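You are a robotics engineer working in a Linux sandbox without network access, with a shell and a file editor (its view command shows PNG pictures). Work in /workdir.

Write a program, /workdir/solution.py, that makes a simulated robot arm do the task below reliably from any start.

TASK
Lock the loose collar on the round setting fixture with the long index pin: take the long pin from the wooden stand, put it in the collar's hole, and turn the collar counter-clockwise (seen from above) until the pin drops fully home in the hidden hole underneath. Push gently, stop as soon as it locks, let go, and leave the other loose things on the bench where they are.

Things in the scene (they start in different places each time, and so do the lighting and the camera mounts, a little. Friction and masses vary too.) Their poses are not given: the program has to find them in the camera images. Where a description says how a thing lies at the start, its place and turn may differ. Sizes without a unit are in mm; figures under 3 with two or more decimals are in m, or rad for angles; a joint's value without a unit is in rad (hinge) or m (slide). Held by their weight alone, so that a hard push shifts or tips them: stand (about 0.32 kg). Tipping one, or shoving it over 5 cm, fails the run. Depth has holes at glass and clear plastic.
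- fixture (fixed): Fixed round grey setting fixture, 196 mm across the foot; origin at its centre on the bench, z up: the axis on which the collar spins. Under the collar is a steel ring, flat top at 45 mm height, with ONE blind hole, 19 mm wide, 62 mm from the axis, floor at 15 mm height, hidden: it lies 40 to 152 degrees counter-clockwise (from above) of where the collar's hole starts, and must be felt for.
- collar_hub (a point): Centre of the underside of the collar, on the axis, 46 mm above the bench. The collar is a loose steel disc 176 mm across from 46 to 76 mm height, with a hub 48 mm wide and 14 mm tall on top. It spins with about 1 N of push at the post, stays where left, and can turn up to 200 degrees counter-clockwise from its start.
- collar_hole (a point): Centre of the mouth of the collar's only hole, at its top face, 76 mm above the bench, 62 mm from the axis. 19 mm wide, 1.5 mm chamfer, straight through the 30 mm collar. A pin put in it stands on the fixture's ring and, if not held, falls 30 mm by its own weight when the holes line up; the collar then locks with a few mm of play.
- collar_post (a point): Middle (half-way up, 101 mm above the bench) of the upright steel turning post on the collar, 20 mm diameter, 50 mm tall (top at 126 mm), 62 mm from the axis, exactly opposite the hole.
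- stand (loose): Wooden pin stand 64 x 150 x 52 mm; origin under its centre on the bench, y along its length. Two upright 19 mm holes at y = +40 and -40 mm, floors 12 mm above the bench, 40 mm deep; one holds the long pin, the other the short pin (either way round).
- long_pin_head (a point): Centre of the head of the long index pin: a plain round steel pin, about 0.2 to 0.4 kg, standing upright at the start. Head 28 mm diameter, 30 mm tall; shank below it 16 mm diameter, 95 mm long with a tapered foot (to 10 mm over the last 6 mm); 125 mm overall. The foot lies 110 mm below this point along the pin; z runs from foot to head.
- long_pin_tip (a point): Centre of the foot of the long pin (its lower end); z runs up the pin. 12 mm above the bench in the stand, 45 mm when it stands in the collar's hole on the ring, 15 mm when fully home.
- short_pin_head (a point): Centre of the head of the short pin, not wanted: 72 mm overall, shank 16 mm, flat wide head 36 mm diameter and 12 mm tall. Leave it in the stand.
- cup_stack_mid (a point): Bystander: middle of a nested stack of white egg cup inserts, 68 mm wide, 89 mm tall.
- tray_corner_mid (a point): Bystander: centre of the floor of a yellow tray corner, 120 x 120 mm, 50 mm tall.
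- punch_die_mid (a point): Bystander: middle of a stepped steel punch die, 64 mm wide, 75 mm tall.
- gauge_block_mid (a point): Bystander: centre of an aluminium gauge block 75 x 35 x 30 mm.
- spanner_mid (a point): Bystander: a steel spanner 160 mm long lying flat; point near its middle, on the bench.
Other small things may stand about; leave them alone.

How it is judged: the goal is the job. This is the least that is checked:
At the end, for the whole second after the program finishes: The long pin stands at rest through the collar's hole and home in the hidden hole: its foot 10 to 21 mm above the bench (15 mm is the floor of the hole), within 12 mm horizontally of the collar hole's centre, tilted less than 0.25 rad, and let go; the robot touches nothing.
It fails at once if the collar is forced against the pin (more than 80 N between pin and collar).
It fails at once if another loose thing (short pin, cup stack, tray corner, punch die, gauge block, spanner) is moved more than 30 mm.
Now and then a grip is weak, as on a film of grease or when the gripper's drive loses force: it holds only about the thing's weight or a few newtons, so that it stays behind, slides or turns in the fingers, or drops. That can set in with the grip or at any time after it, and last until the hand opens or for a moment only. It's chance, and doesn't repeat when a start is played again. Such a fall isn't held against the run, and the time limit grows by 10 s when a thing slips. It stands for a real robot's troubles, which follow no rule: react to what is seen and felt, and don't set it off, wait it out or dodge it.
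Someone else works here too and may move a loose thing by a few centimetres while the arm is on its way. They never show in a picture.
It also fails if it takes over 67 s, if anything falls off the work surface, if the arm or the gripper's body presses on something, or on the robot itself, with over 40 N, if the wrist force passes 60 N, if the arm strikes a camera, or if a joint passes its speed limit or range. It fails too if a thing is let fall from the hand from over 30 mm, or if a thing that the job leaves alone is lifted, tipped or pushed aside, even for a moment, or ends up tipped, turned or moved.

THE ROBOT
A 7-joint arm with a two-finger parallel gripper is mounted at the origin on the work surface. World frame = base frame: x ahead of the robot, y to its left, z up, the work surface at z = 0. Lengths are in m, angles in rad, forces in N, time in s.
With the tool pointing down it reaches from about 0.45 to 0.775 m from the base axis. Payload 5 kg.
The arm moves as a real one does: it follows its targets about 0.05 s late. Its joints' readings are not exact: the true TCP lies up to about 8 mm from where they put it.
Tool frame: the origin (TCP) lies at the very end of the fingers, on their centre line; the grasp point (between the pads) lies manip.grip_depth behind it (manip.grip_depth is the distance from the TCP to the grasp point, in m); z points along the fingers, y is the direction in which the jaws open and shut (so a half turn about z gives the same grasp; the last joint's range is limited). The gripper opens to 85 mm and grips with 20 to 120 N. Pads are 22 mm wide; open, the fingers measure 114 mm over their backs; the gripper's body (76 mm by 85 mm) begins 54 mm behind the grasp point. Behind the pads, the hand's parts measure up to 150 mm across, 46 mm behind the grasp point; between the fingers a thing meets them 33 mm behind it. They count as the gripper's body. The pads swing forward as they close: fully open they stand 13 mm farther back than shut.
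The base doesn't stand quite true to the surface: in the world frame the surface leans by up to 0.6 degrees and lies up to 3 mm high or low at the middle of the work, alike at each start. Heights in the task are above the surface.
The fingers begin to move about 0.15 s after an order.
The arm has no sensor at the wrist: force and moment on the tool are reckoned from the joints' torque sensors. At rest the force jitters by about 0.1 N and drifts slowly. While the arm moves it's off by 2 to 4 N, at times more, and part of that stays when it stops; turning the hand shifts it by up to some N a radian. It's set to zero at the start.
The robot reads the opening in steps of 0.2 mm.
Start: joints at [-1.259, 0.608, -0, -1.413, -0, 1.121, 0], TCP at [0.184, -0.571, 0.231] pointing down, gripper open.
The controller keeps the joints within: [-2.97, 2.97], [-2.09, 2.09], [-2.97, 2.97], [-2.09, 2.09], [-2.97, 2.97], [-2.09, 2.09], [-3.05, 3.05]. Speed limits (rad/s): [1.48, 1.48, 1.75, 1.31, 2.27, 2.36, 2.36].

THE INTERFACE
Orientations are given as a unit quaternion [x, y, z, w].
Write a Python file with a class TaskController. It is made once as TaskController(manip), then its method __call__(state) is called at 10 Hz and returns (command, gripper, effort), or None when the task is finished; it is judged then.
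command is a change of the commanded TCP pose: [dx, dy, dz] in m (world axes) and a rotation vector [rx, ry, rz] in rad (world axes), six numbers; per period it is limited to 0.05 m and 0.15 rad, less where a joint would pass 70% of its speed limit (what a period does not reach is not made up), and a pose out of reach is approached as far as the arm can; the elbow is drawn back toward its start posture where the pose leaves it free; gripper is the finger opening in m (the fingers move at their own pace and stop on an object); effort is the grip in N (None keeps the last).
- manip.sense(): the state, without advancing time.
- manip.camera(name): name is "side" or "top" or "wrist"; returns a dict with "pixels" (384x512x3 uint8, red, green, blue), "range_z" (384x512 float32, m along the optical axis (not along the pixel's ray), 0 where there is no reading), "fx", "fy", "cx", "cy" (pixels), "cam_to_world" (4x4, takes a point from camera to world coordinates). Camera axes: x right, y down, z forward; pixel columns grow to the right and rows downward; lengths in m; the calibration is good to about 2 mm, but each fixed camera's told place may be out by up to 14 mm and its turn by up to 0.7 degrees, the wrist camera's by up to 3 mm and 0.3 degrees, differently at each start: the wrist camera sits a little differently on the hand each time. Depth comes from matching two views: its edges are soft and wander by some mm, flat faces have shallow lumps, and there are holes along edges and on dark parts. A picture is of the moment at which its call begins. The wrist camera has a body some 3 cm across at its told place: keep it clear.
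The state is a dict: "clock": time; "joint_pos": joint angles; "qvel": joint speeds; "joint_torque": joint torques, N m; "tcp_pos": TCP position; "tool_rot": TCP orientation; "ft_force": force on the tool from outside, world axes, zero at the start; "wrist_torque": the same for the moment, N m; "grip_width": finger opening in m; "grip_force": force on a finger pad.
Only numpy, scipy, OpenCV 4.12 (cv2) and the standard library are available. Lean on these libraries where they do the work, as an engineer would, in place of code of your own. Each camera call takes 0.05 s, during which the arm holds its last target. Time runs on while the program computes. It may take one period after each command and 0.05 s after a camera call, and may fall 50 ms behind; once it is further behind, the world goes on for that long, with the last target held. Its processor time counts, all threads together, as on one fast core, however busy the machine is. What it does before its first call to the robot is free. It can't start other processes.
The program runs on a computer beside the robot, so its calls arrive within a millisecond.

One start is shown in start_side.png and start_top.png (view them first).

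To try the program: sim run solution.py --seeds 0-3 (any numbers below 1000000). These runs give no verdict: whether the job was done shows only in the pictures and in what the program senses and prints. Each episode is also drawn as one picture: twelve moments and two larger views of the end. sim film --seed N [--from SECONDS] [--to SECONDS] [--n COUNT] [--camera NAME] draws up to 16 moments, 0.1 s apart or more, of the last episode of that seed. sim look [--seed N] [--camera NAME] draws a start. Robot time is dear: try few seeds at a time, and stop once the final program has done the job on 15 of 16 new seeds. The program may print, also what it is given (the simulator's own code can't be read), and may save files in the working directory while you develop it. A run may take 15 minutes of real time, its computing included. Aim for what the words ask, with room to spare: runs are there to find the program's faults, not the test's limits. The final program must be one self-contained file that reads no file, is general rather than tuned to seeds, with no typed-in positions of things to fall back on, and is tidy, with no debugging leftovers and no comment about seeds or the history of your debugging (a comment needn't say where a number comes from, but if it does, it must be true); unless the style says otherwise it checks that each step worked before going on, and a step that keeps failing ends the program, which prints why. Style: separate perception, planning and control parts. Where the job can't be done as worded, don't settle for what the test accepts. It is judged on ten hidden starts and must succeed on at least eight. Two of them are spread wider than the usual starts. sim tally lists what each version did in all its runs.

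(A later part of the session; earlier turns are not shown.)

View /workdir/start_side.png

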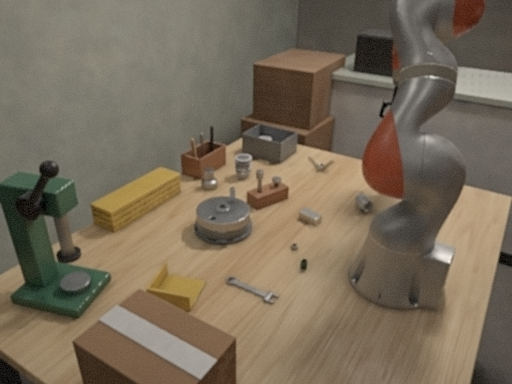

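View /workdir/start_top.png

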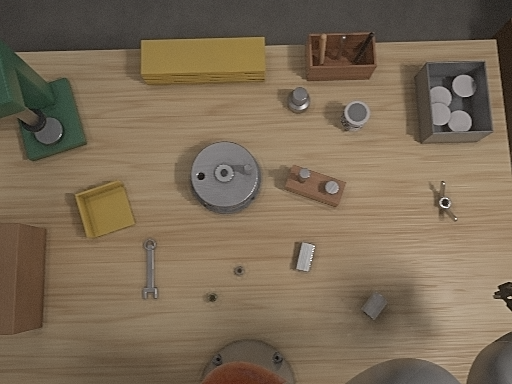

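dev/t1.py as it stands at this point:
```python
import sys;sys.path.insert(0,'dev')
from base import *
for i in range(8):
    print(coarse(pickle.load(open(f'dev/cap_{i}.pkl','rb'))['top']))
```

```bash
cd /workdir; cat > solution.py <<'E'
"""Lock the collar of the setting fixture with the long index pin.

The top camera finds the fixture and the pin roughly, the wrist camera exactly.
The pin is stood in the collar's hole and let go.  The jaws then straddle the
turning post without gripping it and push it round until the pad feels the
lock.  A pin that slips is gripped afresh; one that falls is looked for, picked
up with the hand aslant and stood upright again.

Units are m, rad, N and s.
"""
from collections import deque
from dataclasses import dataclass, replace

import cv2
import numpy as np
from scipy import ndimage
from scipy.optimize import least_squares
from scipy.spatial.transform import Rotation

cv2.setNumThreads(1)

# The parts.  Heights are above the bench.
PIN_LENGTH, HEAD_LENGTH, HEAD_RADIUS = 0.125, 0.030, 0.014
SHANK_RADIUS, FOOT_RADIUS, TAPER_LENGTH = 0.008, 0.005, 0.006
COLLAR_RADIUS, COLLAR_TOP, HUB_RADIUS, HUB_TOP = 0.088, 0.076, 0.024, 0.090
HOLE_RADIUS, CHAMFER, ORBIT = 0.0095, 0.0015, 0.062
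POST_RADIUS, POST_TOP = 0.010, 0.126
RING_TOP, HOME_FLOOR = 0.045, 0.015
STAND_TOP, STAND_FLOOR, STAND_SIZE, STAND_HOLE = 0.052, 0.012, (0.150, 0.064), 0.040
LOCK_EARLIEST, LOCK_LATEST = np.radians(40), np.radians(152)

# The robot.
PERIOD = 0.1
SHOULDER_HEIGHT, UPPER_ARM, FOREARM, WRIST_TO_TCP = 0.36, 0.42, 0.40, 0.2994
JOINT_SPEED = np.array([1.48, 1.48, 1.75, 1.31, 2.27, 2.36, 2.36])
JAWS_OPEN, PAD_HALF_WIDTH, PALM_DEPTH = 0.085, 0.011, 0.048
WORK_LOW, WORK_HIGH = np.array([0.28, -0.62]), np.array([0.92, 0.62])

UP = np.array([0.0, 0.0, 1.0])


class Setback(Exception):
    """A step did not work; it may be tried again."""


class GiveUp(Exception):
    """The job cannot be finished."""


# ------------------------------------------------------------------ geometry

def unit(v):
    return v / np.linalg.norm(v, axis=-1, keepdims=True)


def level(angle):
    """Horizontal unit vector(s) at the given bearing(s)."""
    return np.stack([np.cos(angle), np.sin(angle), np.zeros_like(angle)], axis=-1)


def bearing(v):
    return np.arctan2(v[..., 1], v[..., 0])


def wrap(angle):
    return (angle + np.pi) % (2 * np.pi) - np.pi


def span(v):
    """Horizontal length."""
    return np.hypot(v[..., 0], v[..., 1])


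def circle(count):
    return level(np.linspace(0, 2 * np.pi, count, endpoint=False))


def grid(*axes):
    return np.stack(np.meshgrid(*axes, indexing="ij"), axis=-1).reshape(-1, len(axes))


def about_z(angle):
    return Rotation.from_rotvec(np.multiply.outer(angle, UP))


def pointing_down(yaw):
    return about_z(yaw) * Rotation.from_rotvec([np.pi, 0, 0])


def turning(source, target):
    """The least rotation that takes one direction to another."""
    return Rotation.align_vectors([target], [source])[0]


@dataclass(frozen=True)
class Pose:
    """One pose of the hand, or a sequence of them."""
    p: np.ndarray
    R: Rotation

    def __getitem__(self, index):
        return Pose(self.p[index], self.R[index])

    def shifted(self, offset):
        return Pose(self.p + offset, self.R)

    def at_height(self, z):
        return Pose(np.r_[self.p[:2], z], self.R)

    def to_world(self, points):
        return points @ np.swapaxes(self.R.as_matrix(), -1, -2) + self.p[..., None, :]

    def to_local(self, points):
        return (points - self.p) @ self.R.as_matrix()


@dataclass(frozen=True)
class Pin:
    """The long pin: the centre of its top face and its direction from head to foot."""
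    top: np.ndarray
    axis: np.ndarray

    @property
    def head(self):
        return self.top + self.axis * HEAD_LENGTH / 2

    @property
    def foot(self):
        return self.top + self.axis * PIN_LENGTH

    @property
    def lean(self):
        return np.arccos(np.clip(-self.axis[2], -1, 1))

    def in_hand(self, hand):
        return Pin(hand.to_local(self.top), hand.R.inv().apply(self.axis))

    def in_world(self, hand):
        return Pin(hand.R.apply(self.top) + hand.p, hand.R.apply(self.axis))

    def shift_from(self, other):
        return max(np.linalg.norm(self.top - other.top), np.linalg.norm(self.foot - other.foot))

    def distance(self, points):
        """Signed distance of points from the pin's surface."""
        offset = points - self.top
        along = np.sum(offset * self.axis, axis=-1)
        across = np.sqrt(np.maximum(np.sum(offset ** 2, axis=-1) - along ** 2, 0))

        def cylinder(length, radius):
            a, b = np.abs(along - length / 2) - length / 2, across - radius
            return np.minimum(np.maximum(a, b), 0) + np.hypot(np.maximum(a, 0), np.maximum(b, 0))

        shank = np.interp(along, [PIN_LENGTH - TAPER_LENGTH, PIN_LENGTH], [SHANK_RADIUS, FOOT_RADIUS])
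        return np.minimum(cylinder(HEAD_LENGTH, HEAD_RADIUS), cylinder(PIN_LENGTH, shank))


@dataclass(frozen=True)
class Collar:
    """The centre of the collar's top face and the bearing of its hole from there."""
    centre: np.ndarray
    angle: float

    @property
    def bench(self):
        return self.centre[2] - COLLAR_TOP

    @property
    def hole(self):
        return self.centre + ORBIT * level(self.angle)

    @property
    def post(self):
        return self.centre - ORBIT * level(self.angle) + UP * (POST_TOP - COLLAR_TOP)

    def with_post_at(self, post):
        return replace(self, angle=self.angle + wrap(bearing(self.centre - post) - self.angle))

    def foot_height(self, pin):
        """Height above the bench of the foot of a pin in the hole; None if it is elsewhere."""
        height = pin.foot[2] - self.bench
        inside = pin.lean < 0.25 and span(pin.foot - self.hole) < 0.015 and height < COLLAR_TOP - 0.010
        return height if inside else None


# ---------------------------------------------------------------- perception

class View:
    """A picture with its depth as world points; `scene` marks those not on the hand."""

    def __init__(self, shot, hand=None, jaws=0.0, mount=None):
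        self.shot, self.hand, self.jaws = shot, hand, jaws
        self.origin, self.axes = shot["cam_to_world"][:3, 3], shot["cam_to_world"][:3, :3]
        if mount is not None:
            self.origin = self.origin + hand.R.apply(mount.p)
            self.axes = (hand.R * mount.R * hand.R.inv()).as_matrix() @ self.axes
        self.depth = shot["range_z"]
        rows, cols = np.indices(self.depth.shape)
        rays = np.dstack([(cols - shot["cx"]) / shot["fx"], (rows - shot["cy"]) / shot["fy"],
                          np.ones(self.depth.shape)])
        self.cloud = (rays * self.depth[..., None]) @ self.axes.T + self.origin
        self.scene = self.depth > 0
        if hand is not None:
            x, y, z = np.moveaxis(hand.to_local(self.cloud), -1, 0)
            between_jaws = (np.abs(y) < jaws / 2 - 0.002) & ((z > -PALM_DEPTH) | (np.abs(x) > 0.045))
            self.scene &= (z > 0.003) | between_jaws | (np.hypot(x, y) > 0.12)

    def remounted(self, mount):
        return View(self.shot, self.hand, self.jaws, mount)

    @property
    def points(self):
        return self.cloud[self.scene]

    def project(self, points):
        local = (points - self.origin) @ self.axes
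        z = np.maximum(local[..., 2], 1e-3)
        return (local[..., 0] / z * self.shot["fx"] + self.shot["cx"],
                local[..., 1] / z * self.shot["fy"] + self.shot["cy"], z)

    def behind(self, points):
        """How far behind each point the seen surface lies; NaN where nothing is seen."""
        u, v, z = self.project(points)
        seen = ndimage.map_coordinates(self.depth, [v, u], order=0)
        return np.where(seen > 0, seen - z, np.nan)

    def seen_at(self, points):
        """The surface points seen in the direction of the given ones."""
        stretch = 1 + self.behind(points) / self.project(points)[2]
        return self.origin + (points - self.origin) * stretch[..., None]

    def colour(self, points):
        u, v, _ = self.project(points)
        return cv2.remap(self.shot["pixels"].astype(np.float32), u.astype(np.float32),
                         v.astype(np.float32), cv2.INTER_LINEAR, borderMode=cv2.BORDER_REPLICATE)


def thinned(points, count):
    return points[::max(1, len(points) // count)]


def in_work_area(points):
    return np.all((points[..., :2] > WORK_LOW) & (points[..., :2] < WORK_HIGH), axis=-1)


def fit_bench(points):
    """Coefficients of the bench plane z = a x + b y + c."""
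    points = thinned(points[in_work_area(points) & (np.abs(points[:, 2]) < 0.04)], 8000)
    if len(points) < 100:
        raise Setback("the bench is not in view")
    design = np.c_[points[:, :2], np.ones(len(points))]
    plane = np.array([0, 0, np.median(points[:, 2])])
    for band in (0.012, 0.006, 0.004):
        near = np.abs(design @ plane - points[:, 2]) < band
        plane = np.linalg.lstsq(design[near], points[near, 2], rcond=None)[0]
    return plane


def above_plane(points, plane):
    return points[..., 2] - points[..., :2] @ plane[:2] - plane[2]


class HeightMap:
    """Heights above the bench over the work area, on a grid."""
    CELL = 0.004

    def __init__(self):
        self.heights = np.zeros(np.ceil((WORK_HIGH - WORK_LOW) / self.CELL).astype(int), np.float32)
        self.seen = np.zeros(self.heights.shape, bool)
        self.bench = 0.0

    def cells(self, points):
        index = ((points[..., :2] - WORK_LOW) / self.CELL).astype(int)
        return tuple(np.moveaxis(np.clip(index, 0, np.array(self.heights.shape) - 1), -1, 0))

    def position(self, cell):
        return np.r_[WORK_LOW + (np.asarray(cell) + 0.5) * self.CELL, 0.0]

    def update(self, points, noise):
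        """Overwrite the cells these points fall in; anything lower than `noise` is bench."""
        points = points[in_work_area(points)]
        heights = above_plane(points, fit_bench(points))
        cells = self.cells(points)
        self.heights[cells], self.seen[cells] = 0, True
        np.maximum.at(self.heights, cells, np.where(heights > noise, heights, 0).astype(np.float32))

    def cut_down(self, centre, radius, height):
        cells = self.cells(centre + grid(*[np.arange(-radius, radius, self.CELL / 2)] * 2, [0]))
        self.heights[cells] = np.minimum(self.heights[cells], height)

    def clearance(self, points):
        """Least height of the points over whatever stands on the bench below them."""
        below = np.where(in_work_area(points), self.heights[self.cells(points)], 0)
        gaps = (points[..., 2] - self.bench - below)[below > 0]
        return gaps.min() if gaps.size else np.inf


def spot_fixture(relief):
    """Rough centre of the collar: a disc of its size and height, free all round."""
    steps = np.arange(-28, 29) * relief.CELL
    radius = np.hypot(*np.meshgrid(steps, steps))
    disc = radius < COLLAR_RADIUS - 0.006
    moat = (radius > COLLAR_RADIUS + 0.010) & (radius < COLLAR_RADIUS + 0.024)
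    at_height = (np.abs(relief.heights - COLLAR_TOP) < 0.018).astype(np.float32)
    match = cv2.filter2D(at_height, -1, (disc / disc.sum() - moat / moat.sum()).astype(np.float32),
                         borderType=cv2.BORDER_CONSTANT)
    if match.max() < 0.6:
        raise Setback("the top camera does not show the fixture")
    return relief.position(np.unravel_index(match.argmax(), match.shape))


def spot_pin(relief, fixture):
    """Rough place of the long pin: a peak of its height near one end of the stand."""
    length, width = STAND_SIZE
    outline = grid(np.linspace(-0.45, 0.45, 16) * length + STAND_HOLE, np.linspace(-0.4, 0.4, 6) * width, [0])
    outlines = outline @ about_z(np.radians(np.arange(0, 360, 6))).as_matrix()
    tall = relief.heights > HUB_TOP + 0.020
    labels, count = ndimage.label(ndimage.binary_dilation(tall))
    best, best_match = None, 0.4
    for label in range(1, count + 1):
        peak = tall & (labels == label)
        place = relief.position(np.argwhere(peak).mean(axis=0))
        if (not 8 <= peak.sum() <= 100 or span(place - fixture) < COLLAR_RADIUS
                or abs(relief.heights[peak].max() - STAND_FLOOR - PIN_LENGTH) > 0.022):
            continue
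        match = (np.abs(relief.heights[relief.cells(place + outlines)] - STAND_TOP) < 0.011).mean(axis=1).max()
        if match > best_match:
            best, best_match = place, match
    if best is None:
        raise Setback("the top camera does not show the long pin in its stand")
    return best


def fit_edges(view, centre, rings, reach):
    """Slide level circles, given as (radius, height over centre), onto the picture's edges."""
    spokes = circle(64)
    for half_width in (reach, reach / 6):
        centres = centre + grid(*[np.linspace(-half_width, half_width, 15)] * 2, [0])
        votes = 0
        for radius, height in rings:
            inner, outer = (view.colour(centres[:, None] + UP * height + (radius + side) * spokes)
                            for side in (-0.0006, 0.0006))
            votes = votes + np.sqrt(np.linalg.norm(outer - inner, axis=-1)).mean(axis=1)
        centre = centres[np.argmax(votes)]
    return centre


def find_collar_centre(view, guess):
    points = view.points
    near = points[span(points - guess) < COLLAR_RADIUS + 0.03]
    heights = above_plane(near, fit_bench(points))
    face = near[np.abs(heights - COLLAR_TOP) < 0.005]
    if len(face) < 3000:
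        raise Setback("the wrist camera does not show the collar")
    top = np.median(face[:, 2])
    hub = near[(np.abs(near[:, 2] - top - HUB_TOP + COLLAR_TOP) < 0.003)
               & (span(near - face.mean(axis=0)) < HUB_RADIUS + 0.016)]
    if len(hub) < 200:
        raise Setback("the wrist camera does not show the collar's hub")
    return fit_edges(view, np.r_[hub[:, :2].mean(axis=0), top], [(COLLAR_RADIUS - 0.0005, 0)], 0.005)


def find_hole(view, collar, within):
    """The mouth of the collar's hole, up to the angle `within` from where it is expected."""
    points = view.points
    face = points[(span(points - collar.hole) < 0.03) & (np.abs(points[:, 2] - collar.centre[2]) < 0.007)]
    if len(face) < 300:
        raise Setback("the collar is not in view")
    radius, angle = grid(ORBIT + np.linspace(-0.008, 0.008, 9), np.arange(-within, within, 0.025)).T
    places = np.r_[collar.centre[:2], np.median(face[:, 2])] + radius[:, None] * level(collar.angle + angle)
    inside = view.behind(places[:, None] + (HOLE_RADIUS - 0.003) * circle(12))
    around = view.behind(places[:, None] + (HOLE_RADIUS + 0.004) * circle(12))
    match = (~(inside < 0.003)).mean(axis=1) * (np.abs(around) < 0.003).mean(axis=1)
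    if match.max() < 0.45:
        raise Setback("the collar's hole is not in view")
    rough = places[match == match.max()].mean(axis=0)
    return fit_edges(view, rough, [(HOLE_RADIUS, -CHAMFER), (HOLE_RADIUS + CHAMFER, 0)], 0.003)


def calibrate_mount(views, guess):
    """Correction to the wrist camera's told mounting, from two views of the fixture.

    The hand is turned about its own axis between them, so a mounting error turns
    with it and shows as a disagreement about the bench's slope and the collar's place.
    """
    first, second = (view.hand.R.as_matrix()[:2, :2] for view in views)

    def turning_part(a, b):
        return np.r_[np.linalg.solve(first - second, (a - b)[:2]), 0]

    slope = turning_part(*(fit_bench(view.points) for view in views))
    mount = Pose(np.zeros(3), Rotation.from_rotvec(np.cross(slope, UP)))
    offset = turning_part(*(find_collar_centre(view.remounted(mount), guess) for view in views))
    if np.linalg.norm(offset) > 0.007 or mount.R.magnitude() > 0.015:
        raise Setback("two views of the fixture disagree")
    return mount.shifted(-offset)


def find_round_tops(view, low, high, radius):
    """Centres of the level round faces of a given radius that top things between two heights."""
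    labels, _ = ndimage.label(view.scene & (view.cloud[..., 2] > low) & in_work_area(view.cloud))
    tops = []
    for label in np.flatnonzero(np.bincount(labels.ravel())[1:] > 100) + 1:
        blob = view.cloud[labels == label]
        face = blob[np.abs(blob[:, 2] - np.percentile(blob[:, 2], 80)) < 0.002]
        if len(face) > 60:
            centre = np.r_[face[:, :2].mean(axis=0), np.median(face[:, 2])]
            if centre[2] < high and abs(np.sqrt(2 * np.mean(span(face - centre) ** 2)) - radius) < 0.002:
                tops.append(centre)
    return tops


def find_post(view, collar):
    """Centre of the top of the turning post, or None."""
    for top in find_round_tops(view, collar.post[2] - 0.010, collar.post[2] + 0.007, POST_RADIUS):
        if abs(span(top - collar.centre) - ORBIT) < 0.008:
            return top
    return None


def fit_pin(points, guess):
    """Settle the pin's shape onto the points around a guess."""
    pin = guess
    for band in (0.006, 0.003):
        near = thinned(points[pin.distance(points) < band], 900)
        if len(near) < 60:
            return pin
        sideways = np.linalg.svd(pin.axis[None])[2][1:]

        def moved(x, start=pin, sideways=sideways):
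            return Pin(start.top + x[:3], unit(start.axis + x[3:] @ sideways))

        fit = least_squares(lambda x: moved(x).distance(near), np.zeros(5), loss="cauchy", f_scale=0.0007,
                            x_scale=[0.001] * 3 + [0.01] * 2, ftol=1e-4, max_nfev=20)
        pin = moved(fit.x)
    return pin


def pin_evidence(view, pin):
    """Shares of the pin's length seen on its surface and seen as empty, and of its flanks seen free."""
    along = np.linspace(0.003, PIN_LENGTH - TAPER_LENGTH, 30)[:, None]
    spine = pin.top + along * pin.axis
    radius = np.where(along < HEAD_LENGTH, HEAD_RADIUS, SHANK_RADIUS)
    side = unit(np.cross(pin.axis, spine - view.origin))
    front = np.cross(pin.axis, side)
    skin = np.stack([spine + radius * (np.cos(a) * front + np.sin(a) * side) for a in (-0.6, 0, 0.6)])
    on_pin = np.abs(pin.distance(view.seen_at(skin))) < 0.002
    empty = ~on_pin & (view.behind(skin) > 0.004)
    flanks = np.stack([spine + sign * (radius + 0.005) * side for sign in (-1, 1)])
    return on_pin.mean(), empty.mean(), np.mean(~(view.behind(flanks) < -0.002))


def find_standing_pin(view, bench):
    for top in find_round_tops(view, bench + PIN_LENGTH - 0.010, bench + COLLAR_TOP + PIN_LENGTH + 0.010,
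                               HEAD_RADIUS):
        points = view.points
        pin = fit_pin(points[(span(points - top) < 0.03) & (points[:, 2] > top[2] - 0.08)], Pin(top, -UP))
        if np.linalg.norm(pin.top - top) < 0.004 and pin.lean < 0.3:
            return pin
    return None


def find_fallen_pin(view, bench):
    """Try every head-sized knob in the picture with a shank in every direction."""
    spots = view.cloud[::3, ::3][view.scene[::3, ::3]]
    spots = spots[in_work_area(spots) & (spots[:, 2] > bench + 0.018) & (spots[:, 2] < bench + 0.16)]
    ring = circle(12) @ view.axes.T
    solid = np.mean(np.abs(view.behind(spots[:, None] + 0.008 * ring)) < 0.007, axis=1)
    free = np.mean(~(view.behind(spots[:, None] + 0.024 * ring) < 0.005), axis=1)
    spots = thinned(spots[(solid > 0.8) & (free > 0.55)], 200)
    if not len(spots):
        return None
    heads = spots + HEAD_RADIUS * unit(spots - view.origin)
    yaw, pitch = np.radians(grid(np.arange(0, 360, 5), np.arange(-64, 50, 10))).T
    axes = level(yaw) * np.cos(pitch)[:, None] + UP * np.sin(pitch)[:, None]
    spines = heads[:, None, None] + np.linspace(0.025, 0.1, 5)[:, None] * axes[:, None]
    misfit = np.fmin(np.abs(view.behind(spines) + SHANK_RADIUS), 0.012).mean(axis=-1)
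    misfit[spines[:, :, -1, 2] < bench + 0.001] = np.inf
    points, best, best_score = view.points, None, 0.6
    for _ in range(6):
        i, j = np.unravel_index(misfit.argmin(), misfit.shape)
        if misfit[i, j] > 0.006:
            break
        misfit[np.ix_(np.linalg.norm(heads - heads[i], axis=1) < 0.02, axes @ axes[j] > 0.8)] = np.inf
        guess = Pin(heads[i] - axes[j] * HEAD_LENGTH / 2, axes[j])
        pin = fit_pin(points[(span(points - heads[i]) < PIN_LENGTH) & (points[:, 2] > bench + 0.006)], guess)
        on_pin, empty, flanks = pin_evidence(view, pin)
        if (on_pin - empty) * flanks > best_score:
            best, best_score = pin, (on_pin - empty) * flanks
    return best


def find_pin(view, bench):
    return find_standing_pin(view, bench) or find_fallen_pin(view, bench)


def track_pin(view, held):
    """The pin between the jaws, in the hand's frame, after any slide or turn from `held`; or None."""
    points = view.hand.to_local(view.points)
    points = points[(np.abs(points[:, 1]) < HEAD_RADIUS + 0.002) & (np.linalg.norm(points, axis=1) < 0.16)]
    if len(points) < 200:
        return None
    slide, aside, turn = grid(np.arange(-0.008, 0.037, 0.004), [-0.006, 0, 0.006],
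                              np.radians(np.arange(-90, 91, 6))).T
    axes = Rotation.from_rotvec(np.outer(turn, [0, 1, 0])).apply(held.axis)
    heads = held.head + slide[:, None] * axes + aside[:, None] * np.cross(axes, [0, 1, 0])
    tops = heads - axes * HEAD_LENGTH / 2
    misfit = np.minimum(np.abs(Pin(tops[:, None], axes[:, None]).distance(thinned(points, 250))), 0.004)
    best = misfit.mean(axis=1).argmin()
    for guess in (Pin(tops[best], axes[best]), held):
        pin = fit_pin(points, guess)
        on_pin, empty, _ = pin_evidence(view, pin.in_world(view.hand))
        if on_pin > 0.25 and empty < 0.2:
            return pin
    return None


# ------------------------------------------------------------------ planning

LOOK_HEIGHT, SEARCH_HEIGHT = 0.225, 0.27   # of the TCP over the bench
STANDOFF = 0.05                            # over a grasp, where the last look is taken from
CARRY_GAP = 0.03                           # under a carried pin: room for it to slide
MAX_TILT = np.radians(53)                  # of the hand from the vertical


@dataclass(frozen=True)
class Grasp:
    pose: Pose
    jaws: float


def path(start, goal, progress):
    """Poses along a move that swings round the base and never winds the wrist past a half turn."""
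    def coordinates(pose):
        pan = bearing(pose.p)
        local = about_z(-pan) * pose.R
        tilt = turning(-UP, local.apply(UP))
        twist = bearing((tilt.inv() * local).apply([1, 0, 0]))
        return np.r_[pan, span(pose.p), pose.p[2], twist, tilt.as_rotvec()]

    a, b = coordinates(start), coordinates(goal)
    c = a + np.outer(progress, b - a)
    return Pose(level(c[:, 0]) * c[:, 1:2] + UP * c[:, 2:3],
                about_z(c[:, 0]) * Rotation.from_rotvec(c[:, 4:]) * pointing_down(c[:, 3]))


def joint_angles(poses):
    """Joints for a sequence of poses with the elbow straight up."""
    wrist = poses.p - WRIST_TO_TCP * poses.R.apply(UP) - SHOULDER_HEIGHT * UP
    reach = np.linalg.norm(wrist, axis=1)
    bend = np.arccos(np.clip((reach ** 2 - UPPER_ARM ** 2 - FOREARM ** 2) / (2 * UPPER_ARM * FOREARM), -1, 1))
    shoulder = (np.arctan2(span(wrist), wrist[:, 2])
                - np.arctan2(FOREARM * np.sin(bend), UPPER_ARM + FOREARM * np.cos(bend)))
    forearm = Rotation.from_euler("ZY", np.c_[bearing(wrist), shoulder + bend])
    m = (forearm.inv() * poses.R * about_z(np.pi)).as_matrix()
    return np.c_[bearing(wrist), shoulder, np.zeros(len(m)), -bend, np.arctan2(m[:, 1, 2], m[:, 0, 2]),
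                 np.arccos(np.clip(m[:, 2, 2], -1, 1)), np.arctan2(m[:, 2, 1], -m[:, 2, 0])]


def joint_margin(waypoints):
    """How far a route keeps from the joints' limits and from a straight elbow or wrist."""
    low = np.array([-2.9, -2.0, -2.9, -2.07, -2.2, 0.3, -2.9])
    high = np.array([2.9, 2.0, 2.9, -0.25, 2.2, 2.0, 2.9])
    q = np.vstack([joint_angles(path(a, b, np.linspace(0, 1, 9))) for a, b in zip(waypoints, waypoints[1:])])
    return min((q - low).min(), (high - q).min())


def duration(start, goal, speed):
    """Time for a smoothly started and stopped move that stays well under the speed limits."""
    steps = 16
    poses = path(start, goal, np.linspace(0, 1, steps + 1))
    length = steps * np.linalg.norm(np.diff(poses.p, axis=0), axis=1).max()
    turn = steps * (poses.R[1:] * poses.R[:-1].inv()).magnitude().max()
    joints = steps * (np.abs(wrap(np.diff(joint_angles(poses), axis=0))) / JOINT_SPEED).max()
    return max(1.5 * max(length / speed, turn / 1.35, joints / 0.58), np.sqrt(6 * length / 1.2), 2 * PERIOD)


def hand_shape(jaws):
    """Points on and in the fingers, gripper, camera and wrist, in the hand's frame."""
    def block(x, y, z, step):
        return grid(*(np.linspace(a, b, int(np.ceil((b - a) / step)) + 1) for a, b in (x, y, z)))

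    pad = block((-PAD_HALF_WIDTH, PAD_HALF_WIDTH), (jaws / 2 - 0.001, jaws / 2 + 0.016), (-0.04, 0), 0.008)
    link = block((-0.02, 0.02), (jaws / 2, jaws / 2 + 0.035), (-0.065, -0.045), 0.012)
    return np.vstack([pad, pad * [1, -1, 1], link, link * [1, -1, 1],
                      block((-0.022, 0.022), (-0.078, 0.078), (-0.11, -0.062), 0.016),
                      block((-0.043, 0.043), (-0.048, 0.048), (-0.20, -0.07), 0.022),
                      block((0.045, 0.092), (-0.003, 0.043), (-0.165, -0.119), 0.016),
                      block((-0.08, 0.08), (-0.08, 0.08), (-0.38, -0.22), 0.04)])


def pin_shape(pin, radius):
    spine = pin.top + np.linspace(0, PIN_LENGTH, 9)[:, None] * pin.axis
    sideways = np.linalg.svd(pin.axis[None])[2][1:]
    disc = np.vstack([radius * circle(10), radius / 2 * circle(5)])[:, :2] @ sideways
    return (spine[:, None] + disc).reshape(-1, 3)


def look_pose(place, height, twist=0.0):
    """The hand pointing down over a place, or as near to it as is in easy reach."""
    pan = bearing(place)
    return Pose(level(pan) * np.clip(span(place), 0.43, 0.75) + UP * height, pointing_down(pan + twist))


def search_poses(place, bench):
    """Views that cover the bench, starting where the pin was last."""
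    outward, left = level(bearing(place)), level(bearing(place) + np.pi / 2)
    return [look_pose(place + a * outward + b * left, bench + SEARCH_HEIGHT)
            for a, b in ((0, 0), (-0.12, 0), (0.13, 0), (0.05, 0.25), (-0.12, 0.2), (-0.12, -0.2), (0.05, -0.25))]


def plan_transit(start, goal, relief, shape, lowest=-np.inf):
    """Up, across and down to the goal, high enough for `shape` to pass over everything."""
    height = max(start.p[2], goal.p[2], lowest)
    crossing = path(start.at_height(height), goal.at_height(height), np.linspace(0, 1, 40))
    height += max(0, CARRY_GAP - relief.clearance(crossing.to_world(shape)))
    return [start.at_height(height), goal.at_height(height), goal]


def stand_upright(rotation, held, foot):
    """The hand pose, turned as little as may be, that has the pin upright on `foot`."""
    rotation = turning(rotation.apply(held.axis), -UP) * rotation
    return Pose(foot - rotation.apply(held.foot), rotation)


def tilt_of(pose):
    return np.arccos(np.clip(-pose.R.apply(UP)[2], -1, 1))


def plan_carry(start, held, collar, relief):
    """Waypoints that bring the held pin upright over the collar's hole; None if this grip cannot."""
    hand = hand_shape(JAWS_OPEN)
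    shape = np.vstack([thinned(hand, 200), pin_shape(held, 0.02)])
    upright = stand_upright(start.R, held, np.zeros(3)).R
    if tilt_of(Pose(start.p, upright)) > MAX_TILT:
        return None
    swing = bearing(collar.hole) - bearing(start.p)
    best, best_cost = None, np.inf
    for turn in sorted(np.radians(np.arange(-180, 180, 20)), key=abs):
        if abs(turn) / 4 - 0.4 > best_cost - 0.05:
            break
        seated = stand_upright(about_z(swing + turn) * upright, held, collar.hole - UP * (COLLAR_TOP - RING_TOP))
        over = seated.shifted(UP * (HUB_TOP - RING_TOP + CARRY_GAP))
        if joint_margin([over, seated]) < 0 or relief.clearance(seated.to_world(hand)) < 0.005:
            continue
        route = plan_transit(start, over, relief, shape)[:2]
        margin = joint_margin(route + [seated])
        cost = abs(turn) / 4 - min(margin, 0.2) * 2
        if margin > 0 and cost < best_cost:
            best, best_cost = route, cost
    return best


def grasp_pose(pin, side, slant, flipped=False):
    """The pads on the pin's head, the fingers at the angle `slant` to its axis, coming from `side`."""
    side = unit(side - pin.axis * (side @ pin.axis))
    z = pin.axis * np.cos(slant) - side * np.sin(slant)
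    x = (side * np.cos(slant) + pin.axis * np.sin(slant)) * (-1 if flipped else 1)
    rotation = Rotation.from_matrix(np.c_[x, np.cross(z, x), z])
    if is_standing(pin):
        return Pose(pin.head + 0.020 * z, rotation)
    # A fallen pin is taken with the pads' lowest corner just clear of what it lies on.
    lateral = 0.005 * x[2]
    depth = (HEAD_RADIUS - 0.0035 - (PAD_HALF_WIDTH - abs(lateral)) * abs(x[2])) / max(-z[2], 0.5)
    return Pose(pin.head + lateral * x + depth * z, rotation)


def is_standing(pin):
    return pin.lean < 0.35


def can_take(grasp, relief):
    pose = grasp.pose
    return (tilt_of(pose) < MAX_TILT
            and relief.clearance(pose.to_world(hand_shape(grasp.jaws))) > -0.001
            and joint_margin([pose.at_height(relief.bench + LOOK_HEIGHT), pose]) > 0)


def plan_grasp(pin, collar, relief):
    """A grip from which the pin can go into the hole or, failing that, be laid somewhere better."""
    if is_standing(pin):
        direct = [Grasp(grasp_pose(pin, level(bearing(pin.head) + twist), slant), JAWS_OPEN)
                  for slant in np.radians([0, 12, 25, -15]) for twist in np.radians([0, 45, -45, 90, -90])]
        makeshift = []
    else:
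        direct = [Grasp(grasp_pose(pin, UP, min(slant, pin.lean)), jaws)
                  for jaws in (0.055, 0.042) for slant in np.radians([45, 50, 40])]
        makeshift = [Grasp(grasp_pose(pin, Rotation.from_rotvec(roll * pin.axis).apply(UP), pin.lean + tilt, flip), jaws)
                     for roll in (0, 0.25, -0.25) for tilt in (0, -0.3, 0.3, 0.6)
                     for jaws in (0.055, 0.040) for flip in (False, True)]
    for grasp in direct:
        if can_take(grasp, relief) and plan_carry(grasp.pose, pin.in_hand(grasp.pose), collar, relief):
            return grasp
    for grasp in makeshift:
        if can_take(grasp, relief):
            return grasp
    raise Setback("the hand cannot get at the pin")


def plan_lay_down(start, held, relief):
    """Waypoints to a free patch where the held pin would lie ready for a slanted grip."""
    sag = np.arcsin((HEAD_RADIUS - SHANK_RADIUS) / (PIN_LENGTH - HEAD_LENGTH))
    jaw_sign = np.sign(np.cross(held.axis, UP)[1])
    pan, radius, heading = grid(np.arange(-0.9, 0.9, 0.06), np.arange(0.46, 0.7, 0.04),
                                np.radians([90, -90, 120, -120])).T
    heads = level(pan) * radius[:, None] + UP * (relief.bench + HEAD_RADIUS)
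    turn = np.abs(heading - wrap(bearing(start.R.apply(held.axis)) - bearing(start.p)))
    shape = np.vstack([hand_shape(0.055), pin_shape(held, 0.02)])
    for i in np.argsort(span(heads - start.p) + 0.05 * turn):
        axis = level(pan[i] + heading[i]) * np.cos(sag) - UP * np.sin(sag)
        lying = Pin(heads[i] - axis * HEAD_LENGTH / 2, axis)
        if relief.clearance(pin_shape(lying, 0.04) * [1, 1, 0]) < np.inf:
            continue
        rotation = Rotation.align_vectors([axis, jaw_sign * unit(np.cross(axis, -UP))], [held.axis, [0, 1, 0]])[0]
        goal = Pose(lying.head - rotation.apply(held.head), rotation)
        if (can_take(Grasp(goal, 0.055), relief)
                and can_take(Grasp(grasp_pose(lying, UP, np.radians(45)), JAWS_OPEN), relief)):
            route = plan_transit(start, goal, relief, shape)
            if joint_margin(route) > 0:
                return route
    raise Setback("there is no free patch to lay the pin on")


def post_yaw(collar):
    """Hand yaw relative to the hole's bearing that keeps the last joint in range all the way round."""
    midway = collar.angle + LOCK_LATEST / 2 - bearing(collar.centre)
    return min((0.0, np.pi), key=lambda offset: abs(wrap(midway + offset)))


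def post_pose(collar, yaw, depth):
    """The jaws either side of the post, their tips `depth` below its top."""
    return Pose(collar.post - UP * depth, pointing_down(collar.angle + yaw))


# ------------------------------------------------------------------- control

class Arm:
    """Motion, gripper and cameras.  Methods that take time are generators of commands."""
    BUMP, TOUCH = 16.0, 7.0

    def __init__(self, manip):
        self.manip = manip
        self.forces = deque(maxlen=6)
        self.read(manip.sense())
        self.target = self.pose
        self.jaws, self.effort, self.gripping = JAWS_OPEN, 40.0, False
        self.mount = None

    def read(self, state):
        self.pose = Pose(np.array(state["tcp_pos"]), Rotation.from_quat(state["tool_rot"]))
        self.width, self.pad_force = state["grip_width"], state["grip_force"]
        self.forces.append(np.array(state["ft_force"]))

    @property
    def force_jump(self):
        """The tool force less its recent level, which takes out the sensor's wandering bias."""
        return np.linalg.norm(self.forces[-1] - np.median(self.forces, axis=0))

    def look(self):
        self.read(self.manip.sense())
        return View(self.manip.camera("wrist"), self.pose, self.width, self.mount)

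    def overview(self):
        return View(self.manip.camera("top"))

    def step(self, pose):
        change = np.r_[pose.p - self.target.p, (pose.R * self.target.R.inv()).as_rotvec()]
        self.target = pose
        yield change, self.jaws, self.effort
        if self.gripping and self.width < 2 * SHANK_RADIUS - 0.004:
            self.gripping = False
            raise Setback("the pin dropped from the fingers")

    def hold(self, periods=1):
        for _ in range(periods):
            yield from self.step(self.target)

    def miss(self, goal):
        return np.linalg.norm(self.pose.p - goal.p) + 0.15 * (self.pose.R * goal.R.inv()).magnitude()

    def move(self, goal, speed=0.42):
        """Go to a pose, making up for whatever the robot's own limits cut off on the way."""
        for _ in range(3):
            if self.miss(goal) < 0.0004:
                return
            count = int(np.ceil(duration(self.target, goal, speed) / PERIOD))
            phase = np.linspace(0, 1, count + 1)
            poses = path(self.target, goal, phase ** 2 * (3 - 2 * phase))
            for i in range(1, count + 1):
                yield from self.step(poses[i])
                if self.force_jump > self.BUMP:
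                    yield from self.step(poses[max(i - 2, 0)])
                    raise Setback("the hand bumped into something")
            yield from self.hold()
            if self.miss(goal) < 0.0015:
                return
            yield from self.hold()
            self.target = self.pose
        raise Setback("a pose is out of reach")

    def follow(self, waypoints, speed=0.42):
        for pose in waypoints:
            yield from self.move(pose, speed)

    def rise_to(self, height):
        if self.target.p[2] < height:
            yield from self.move(self.target.at_height(height), 0.25)

    def feel_down(self, distance, stride=0.001):
        """Creep down; on touching something ease off and return False."""
        rest = np.median(self.forces, axis=0)
        count = int(np.ceil(distance / stride))
        for _ in range(count):
            yield from self.step(self.target.shifted(-UP * distance / count))
            if np.linalg.norm(self.forces[-1] - rest) > self.TOUCH:
                yield from self.step(self.target.shifted(UP * 0.002))
                return False
        return True

    def open(self, width=JAWS_OPEN):
        self.jaws, self.gripping = width, False
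        for _ in range(15):
            if abs(self.width - width) < 0.003:
                return
            yield from self.hold()
        raise Setback("the jaws did not reach their opening")

    def grip(self, effort):
        self.jaws, self.effort = 0.0, effort
        widths = deque(maxlen=2)
        for i in range(15):
            yield from self.hold()
            widths.append(self.width)
            if i >= 3 and np.ptp(widths) < 0.0005:
                break
        if abs(self.width - 2 * HEAD_RADIUS) > 0.005:
            raise Setback("the fingers did not close on the pin's head")
        self.gripping = True

    def push_round(self, collar, yaw, depth, end, free_until):
        """Push the post towards the hole bearing `end` until it resists.  Returns the collar as left."""
        stride, free_stride, resisting, gentle = 0.0014, 0.003, 2.2, 1.2
        direction = np.sign(end - collar.angle)
        slack = (self.jaws / 2 - POST_RADIUS) / ORBIT
        angle, pace = collar.angle, 0.0
        while direction * (end - angle) > -slack and self.pad_force < resisting and self.force_jump < self.TOUCH:
            wanted = free_stride if direction > 0 and angle < free_until else stride
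            pace = min(pace + 0.0007, wanted / 2 if self.pad_force > gentle else wanted)
            angle += direction * pace / ORBIT
            yield from self.step(post_pose(replace(collar, angle=angle), yaw, depth))
        collar = replace(collar, angle=angle - direction * slack)
        yield from self.step(post_pose(collar, yaw, depth))
        return collar


# ---------------------------------------------------------------------- task

class TaskController:
    def __init__(self, manip):
        self.arm = Arm(manip)
        self.relief = HeightMap()
        self.collar = None       # as last seen or pushed
        self.start_angle = None  # of the collar's hole at the start
        self.pin_place = None    # where to look for the pin first
        self.held = None         # the pin in the hand's frame
        self.commands = self.run()

    def __call__(self, state):
        self.arm.read(state)
        return next(self.commands, None)

    def run(self):
        try:
            yield from self.persist("finding the fixture and the pin", self.survey, 3)
            yield from self.persist("putting the pin in the collar", self.place_pin, 7)
            yield from self.persist("locking the collar", self.lock, 4)
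            print("Done: the pin is home and the collar is locked.")
        except GiveUp as reason:
            print(f"Gave up {reason}")

    def persist(self, name, action, tries):
        reason = None
        for attempt in range(tries):
            try:
                if attempt:
                    yield from self.back_off()
                return (yield from action())
            except Setback as setback:
                reason = setback
                print(f"Setback in {name}: {reason}")
        raise GiveUp(f"{name} after {tries} tries: {reason}")

    def back_off(self):
        arm = self.arm
        yield from arm.hold(2)
        arm.target = arm.pose
        if not arm.gripping:
            if self.held is not None:
                self.pin_place, self.held = arm.pose.p, None
            if arm.jaws == 0:
                yield from arm.open(0.05)
            yield from arm.rise_to(self.relief.bench + LOOK_HEIGHT)

    def survey(self):
        arm = self.arm
        points = arm.overview().points
        rough = HeightMap()
        rough.update(points, noise=0.010)
        fixture = spot_fixture(rough)
        pin = spot_pin(rough, fixture)

        arm.mount, views = None, []
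        for twist in (np.pi / 2, 0.0):
            yield from arm.move(look_pose(fixture, LOOK_HEIGHT + 0.01, twist))
            views.append(arm.look())
        arm.mount = calibrate_mount(views, fixture)
        view = views[-1].remounted(arm.mount)
        centre = find_collar_centre(view, fixture)
        self.start_angle = bearing(find_hole(view, Collar(centre, 0.0), np.pi) - centre)
        self.collar = Collar(centre, self.start_angle)

        top_error = (fixture - centre) * [1, 1, 0]
        self.pin_place = pin - top_error
        self.relief.bench = self.collar.bench
        self.relief.update(points - top_error, noise=0.010)
        self.relief.cut_down(self.pin_place, 0.035, STAND_TOP)

    def place_pin(self):
        """Get the pin standing free in the collar's hole, from wherever it is now."""
        arm = self.arm
        for _ in range(4):
            if not arm.gripping:
                pin = yield from self.locate_pin()
                if self.collar.foot_height(pin) is not None:
                    return
                yield from self.pick(pin)
            route = plan_carry(arm.target, self.measure_held(arm.look()), self.collar, self.relief)
            if route:
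                yield from arm.follow(route, 0.35)
                yield from self.insert()
            else:
                yield from self.lay_down()
        raise Setback("the pin does not stay in the hole")

    def locate_pin(self):
        arm, bench = self.arm, self.relief.bench
        arm.jaws = JAWS_OPEN
        first = look_pose(self.pin_place, bench + LOOK_HEIGHT)
        for pose in [first] + search_poses(self.pin_place, bench):
            yield from arm.move(pose)
            view = arm.look()
            post = find_post(view, self.collar)
            if post is not None:
                self.collar = self.collar.with_post_at(post)
            pin = find_standing_pin(view, bench)
            if pin is None:
                self.relief.update(view.points, noise=0.004)
                pin = find_fallen_pin(view, bench)
            if pin is not None:
                self.pin_place = pin.top + pin.axis * PIN_LENGTH / 3
                return pin
        raise Setback("the pin is nowhere to be seen")

    def pick(self, pin):
        arm = self.arm
        grasp = plan_grasp(pin, self.collar, self.relief)
        held, standing = pin.in_hand(grasp.pose), is_standing(pin)
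        over = grasp.pose.shifted(UP * STANDOFF)
        if not standing:
            yield from arm.move(over.at_height(max(arm.target.p[2], over.p[2])))
        yield from arm.move(over, 0.25)

        # Look again on the way in: the pin may have rolled, or its stand been moved.
        view = arm.look()
        seen = find_standing_pin(view, self.relief.bench) if standing else fit_pin(view.points, pin)
        if seen is None or seen.shift_from(pin) > 0.015 or not standing and pin_evidence(view, seen)[0] < 0.4:
            raise Setback("the pin is no longer where it was")
        rotation = turning(pin.axis, seen.axis) * grasp.pose.R
        goal = Pose(seen.head - rotation.apply(held.head), rotation)
        yield from arm.move(goal.shifted(UP * STANDOFF))
        yield from arm.open(grasp.jaws)
        if standing:
            yield from arm.move(goal, 0.1)
        else:
            yield from arm.move(goal.shifted(UP * 0.007), 0.07)
            if not (yield from arm.feel_down(0.007)):
                yield from arm.move(arm.target.shifted(UP * 0.002))
        between = track_pin(arm.look(), seen.in_hand(arm.pose))
        if between is None or np.linalg.norm(between.head - held.head) > 0.007:
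            raise Setback("the pin is not between the fingers")
        yield from arm.grip(45.0 if standing else 70.0)
        self.held = between
        yield from self.try_grip()

    def try_grip(self):
        """Lift a little and see that the pin comes along; if not, set it back and let go."""
        arm = self.arm
        before, start = self.measure_held(arm.look()), arm.target
        yield from arm.move(start.shifted(UP * 0.022), 0.08)
        after = self.measure_held(arm.look())
        if np.linalg.norm(after.head - before.head) > 0.003 or after.axis @ before.axis < np.cos(0.12):
            risen = after.in_world(arm.pose).head[2] - before.in_world(start).head[2]
            yield from arm.feel_down(max(risen - 0.003, 0), 0.0015)
            yield from arm.open(0.05)
            raise Setback("the pin slipped in the fingers")

    def measure_held(self, view):
        held = track_pin(view, self.held)
        if held is None:
            raise Setback("the pin cannot be seen in the fingers")
        self.held = held
        return held

    def insert(self):
        arm, hover, above, seat = self.arm, 0.025, 0.003, COLLAR_TOP - RING_TOP - 0.002
        view = arm.look()
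        held = self.measure_held(view)
        if held.in_world(arm.pose).lean > 0.3:
            raise Setback("the pin turned in the fingers")

        # Hover with the foot set back far enough for the camera to see the hole past it.
        sight = self.collar.hole + UP * hover - stand_upright(arm.target.R, held, self.collar.hole).shifted(
            view.origin - arm.pose.p).p - UP * hover
        aside = max(0, 2 * HOLE_RADIUS - hover * span(sight) / -sight[2]) * level(bearing(sight))
        yield from arm.move(stand_upright(arm.target.R, held, self.collar.hole + aside + UP * hover), 0.2)
        view = arm.look()
        held = self.measure_held(view)
        hole = find_hole(view, self.collar, 0.6)
        self.collar = self.collar.with_post_at(2 * self.collar.centre - hole)
        yield from arm.move(stand_upright(arm.target.R, held, hole + UP * (above + 0.005)), 0.1)
        held = self.measure_held(arm.look())
        yield from arm.move(stand_upright(arm.target.R, held, hole + UP * above), 0.05)

        entry = above + TAPER_LENGTH + CHAMFER
        if (yield from arm.feel_down(entry)):
            yield from arm.feel_down(above + seat - entry, 0.0015)
        depth = hole[2] - self.measure_held(arm.look()).in_world(arm.pose).foot[2]
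        if depth < seat - 0.010:
            yield from arm.move(arm.target.shifted(UP * (depth + hover)), 0.08)
            raise Setback("the pin did not go into the hole")
        yield from arm.open()
        self.pin_place, self.held = hole, None
        yield from arm.rise_to(self.relief.bench + LOOK_HEIGHT)

    def lay_down(self):
        arm = self.arm
        *route, goal = plan_lay_down(arm.target, self.held, self.relief)
        yield from arm.follow(route, 0.3)
        head = self.held.in_world(goal).head
        pin = self.measure_held(arm.look()).in_world(goal)
        lowest = min(pin.head[2] - HEAD_RADIUS, pin.foot[2] - SHANK_RADIUS) - self.relief.bench
        yield from arm.move(goal.shifted(UP * (0.010 - min(lowest, 0))), 0.2)
        yield from arm.feel_down(0.014)
        yield from arm.open(0.055)
        self.pin_place, self.held = head, None
        yield from arm.rise_to(self.relief.bench + LOOK_HEIGHT)

    def pin_foot_height(self):
        """Look down on the pin in the collar's hole."""
        arm = self.arm
        arm.jaws = JAWS_OPEN
        yield from arm.move(Pose(self.collar.hole + UP * (LOOK_HEIGHT - COLLAR_TOP), arm.target.R))
        pin = find_standing_pin(arm.look(), self.relief.bench)
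        height = None if pin is None else self.collar.foot_height(pin)
        if height is None:
            raise Setback("the pin is not seen in the collar's hole")
        return height

    def lock(self):
        """Turn the collar until the pin is seen to be home."""
        arm, depth, straddle, tolerance = self.arm, 0.024, 0.029, 0.004
        height = yield from self.pin_foot_height()
        if height < HOME_FLOOR + tolerance:
            return
        yaw = post_yaw(replace(self.collar, angle=self.start_angle))
        yield from arm.move(post_pose(self.collar, yaw, POST_TOP - LOOK_HEIGHT + 0.02))
        post = find_post(arm.look(), self.collar)
        if post is None:
            raise Setback("the post is not in view")
        arm.jaws = straddle
        collar = self.collar.with_post_at(post)
        collar = replace(collar, centre=collar.centre + (post - collar.post) * [1, 1, 0])
        yield from arm.move(post_pose(collar, yaw, -0.006), 0.2)
        yield from arm.open(straddle)
        yield from arm.move(post_pose(collar, yaw, depth), 0.07)

        last = self.start_angle + LOCK_LATEST + 0.2
        if height < RING_TOP - tolerance:
            end = collar.angle - 0.15  # caught half-way down: ease the collar back
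        elif collar.angle < last - 0.1:
            end = last
        else:
            end = self.start_angle  # the hidden hole has been passed
        collar = yield from arm.push_round(collar, yaw, depth, end, self.start_angle + LOCK_EARLIEST - 0.2)
        self.collar = replace(self.collar, angle=collar.angle)
        yield from arm.open(0.045)
        yield from arm.rise_to(self.relief.bench + LOOK_HEIGHT - 0.02)
        height = yield from self.pin_foot_height()
        if height > HOME_FLOOR + tolerance:
            raise Setback(f"the pin is not home: its foot is {height * 1000:.0f} mm above the bench")
E
cat > dev/t4.py <<'E'
import sys,time,pickle;sys.path.insert(0,'.')
from solution import *
np.set_printoptions(precision=1,suppress=True,linewidth=200)
def V(c,m=None):
    st=c['st'];return View(c,Pose(st['tcp_pos'],Rotation.from_quat(st['tool_rot'])),st['grip_width'],m)
for i in range(8):
    t=time.time();r=HeightMap();r.update(View(pickle.load(open(f'dev/cap_{i}.pkl','rb'))['top']).points,.01);f=spot_fixture(r);print(f*1e3,spot_pin(r,f)*1e3,time.time()-t)
for f in ('p1_0','p1_1','p2_1'):
    pics,log=pickle.load(open(f'dev/{f}.pkl','rb'));g=pics['f0']['st']['tcp_pos']
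    t=time.time();m=calibrate_mount([V(pics['f90']),V(pics['f0'])],g);print(f,m.p*1e3,m.R.as_rotvec()*1e3,time.time()-t)
    for k,c in pics.items():
        if 'side' in k or 'top' in k: continue
        v=V(c,m)
        if k in('f0','f90','h'):
            ce=find_collar_centre(v,g);h=find_hole(v,Collar(ce,0),np.pi);col=Collar(ce,bearing(h-ce));po=find_post(v,col);print(k,fit_bench(v.points)*1e3,ce*1e3,h*1e3,span(h-ce),None if po is None else (po-col.post)*1e3)
        elif k in('p','p2','rel','end'):
            t=time.time();p=find_standing_pin(v,col.bench);print(k,p.top*1e3,p.axis*1e3,pin_evidence(v,p),col.foot_height(p),find_post(v,col),time.time()-t);t=time.time();print('   fallen',find_fallen_pin(v,col.bench),time.time()-t)
        elif k in('g0','g1','lift','over','over2','in'):
            t=time.time();p=track_pin(v,Pin(np.array([0,0,-.047]),UP));print(k,p.top*1e3,p.foot*1e3,pin_evidence(v,p.in_world(v.hand)),time.time()-t)
            if k=='over':print(find_hole(v,col,.6)*1e3)
    l=log[len(log)//2];print(joint_angles(Pose(l['tcp_pos'][None],Rotation.from_quat([l['tool_rot']])))*57.3,l['joint_pos']*57.3)
E
OMP_NUM_THREADS=1 python3 dev/t4.py
```

```text
[566. 118.   0.] [ 446.  -343.3    0. ] 0.5818214416503906
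[662.  70.   0.] [ 634.3 -248.5    0. ] 0.5863986015319824
[614. -18.   0.] [ 397.1 -230.7    0. ] 0.239990234375
[446. 230.   0.] [ 392.6 -145.6    0. ] 0.25604987144470215
[530.  42.   0.] [ 610.8 -284.5    0. ] 0.22742915153503418
[498. 126.   0.] [ 528.2 -269.     0. ] 0.6731460094451904
[526.  34.   0.] [ 546.2 -388.4    0. ] 0.2254633903503418
[522. 166.   0.] [ 541.6 -218.6    0. ] 0.19703102111816406
p1_0 [ 2.9 -2.3  0. ] [-5.5  1.4  0. ] 1.7267708778381348
f0 [ 7.8 -7.1 -3.5] [561.9 108.5  76.2] [586.2 166.6  76.7] 0.06295048709900697 [1.1 1.7 0.1]
f90 [ 7.8 -7.2 -3.5] [561.9 108.5  76.1] [587.2 165.2  76.6] 0.06214074061103635 [1.6 1.4 0.2]
h [ 8.6 -6.5 -3.6] [562.  109.   76.7] [586.1 166.9  77.1] 0.0626966127711698 [ 1.   2.7 -0. ]
p [ 436.9 -351.4  140.3] [   5.5   -8.7 -999.9] (np.float64(0.7444444444444445), np.float64(0.011111111111111112), np.float64(0.5666666666666667)) None None 0.05320239067077637
   fallen None 4.310277462005615
p2 [ 436.5 -351.5  140.3] [  18.8   -8.6 -999.8] (np.float64(0.7444444444444445), np.float64(0.0), np.float64(0.5833333333333334)) None None 0.06235480308532715
   fallen None 0.5652055740356445
[[ 11.4  31.3   0.  -85.4  -0.   63.3 -78.6]] [  0.3  32.1  16.2 -85.4  -9.5  63.8 -71.7]
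p1_1 [2.4 0.7 0. ] [-2.4  2.5  0. ] 0.5288548469543457
f0 [ 7.3 -4.6 -3.4] [464.8 205.8  74.9] [432.8 260.2  75.4] 0.06312905790988774 [0.2 2.5 0.5]
f90 [ 7.3 -4.6 -3.4] [464.8 205.8  74.9] [432.9 259.4  75.4] 0.0624341957969133 [-1.1  2.8  0.4]
h [ 8.4 -3.2 -3.9] [465.  206.6  75.3] [432.8 260.4  75.9] 0.06270297264531553 [-0.7  2.6  0.3]
p [ 399.8 -167.4  138.2] [  27.8   -0.3 -999.6] (np.float64(0.7), np.float64(0.022222222222222223), np.float64(0.6333333333333333)) None None 0.0494990348815918
   fallen None 4.187429189682007
p2 [ 400.5 -166.6  138.2] [   1.9  -25.8 -999.7] (np.float64(0.7777777777777778), np.float64(0.0), np.float64(0.5666666666666667)) None None 0.056725502014160156
   fallen None 0.43913984298706055
[[ 26.4  23.2   0.  -96.9  -0.6  60.1 -60. ]] [ 11.2  24.3  19.7 -96.9  -9.7  60.6 -52.6]
p2_1 [ 2.9 -2.4  0. ] [-6.3  1.4  0. ] 0.9502604007720947
f90 [ 8.2 -7.5 -4. ] [562.  108.4  75.9] [587.7 165.3  76.5] 0.06248422241794838 [2.3 1.5 0.3]
f0 [ 8.  -7.5 -3.2] [562.  108.4  76.5] [586.  166.5  77. ] 0.06286077550880258 [0.8 2.  0.1]
p [ 436.6 -351.1  140.3] [  19.8  -17.6 -999.6] (np.float64(0.7444444444444445), np.float64(0.0), np.float64(0.55)) None None 0.05815410614013672
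   fallen None 4.437249183654785
g0 [ -1.6  -1.8 -35. ] [ 1.  -0.1 90. ] (np.float64(0.7333333333333333), np.float64(0.011111111111111112), np.float64(0.6333333333333333)) 0.0854043960571289
g1 [ -1.5  -0.2 -34.9] [ 0.5  0.  90.1] (np.float64(0.7444444444444445), np.float64(0.0), np.float64(0.35)) 0.05646777153015137
lift [ -1.6  -0.2 -34.8] [ 0.2 -0.3 90.1] (np.float64(0.9222222222222223), np.float64(0.011111111111111112), np.float64(0.6666666666666666)) 0.05843353271484375
over [ -1.5  -0.2 -34.8] [-0.1 -0.2 90.2] (np.float64(0.9111111111111111), np.float64(0.044444444444444446), np.float64(0.65)) 0.060033321380615234
[586.3 166.5  76.2]
over2 [ -1.5   0.  -34.8] [-0.1 -0.4 90.2] (np.float64(0.9222222222222223), np.float64(0.03333333333333333), np.float64(0.65)) 0.0631110668182373
in [ -1.4  -0.2 -34.9] [-0.5  0.4 90.1] (np.float64(0.8111111111111111), np.float64(0.011111111111111112), np.float64(0.4166666666666667)) 0.061248064041137695
rel [586.5 166.1 170.3] [  16.9  -14.3 -999.8] (np.float64(0.7777777777777778), np.float64(0.022222222222222223), np.float64(0.65)) 0.044884243724016434 [0.5 0.1 0.1] 0.051138877868652344
   fallen None 0.49411511421203613
end [502.6 101.1 139.9] [  -3.4   51.6 -998.7] (np.float64(0.5222222222222223), np.float64(0.022222222222222223), np.float64(0.5333333333333333)) None [0.6 0.1 0.1] 0.057109832763671875
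   fallen None 0.9110236167907715
[[ 15.7  41.6   0.  -82.3   0.   56.1  15.7]] [ 15.   41.6   1.2 -82.3  -0.9  56.1  16.3]
```

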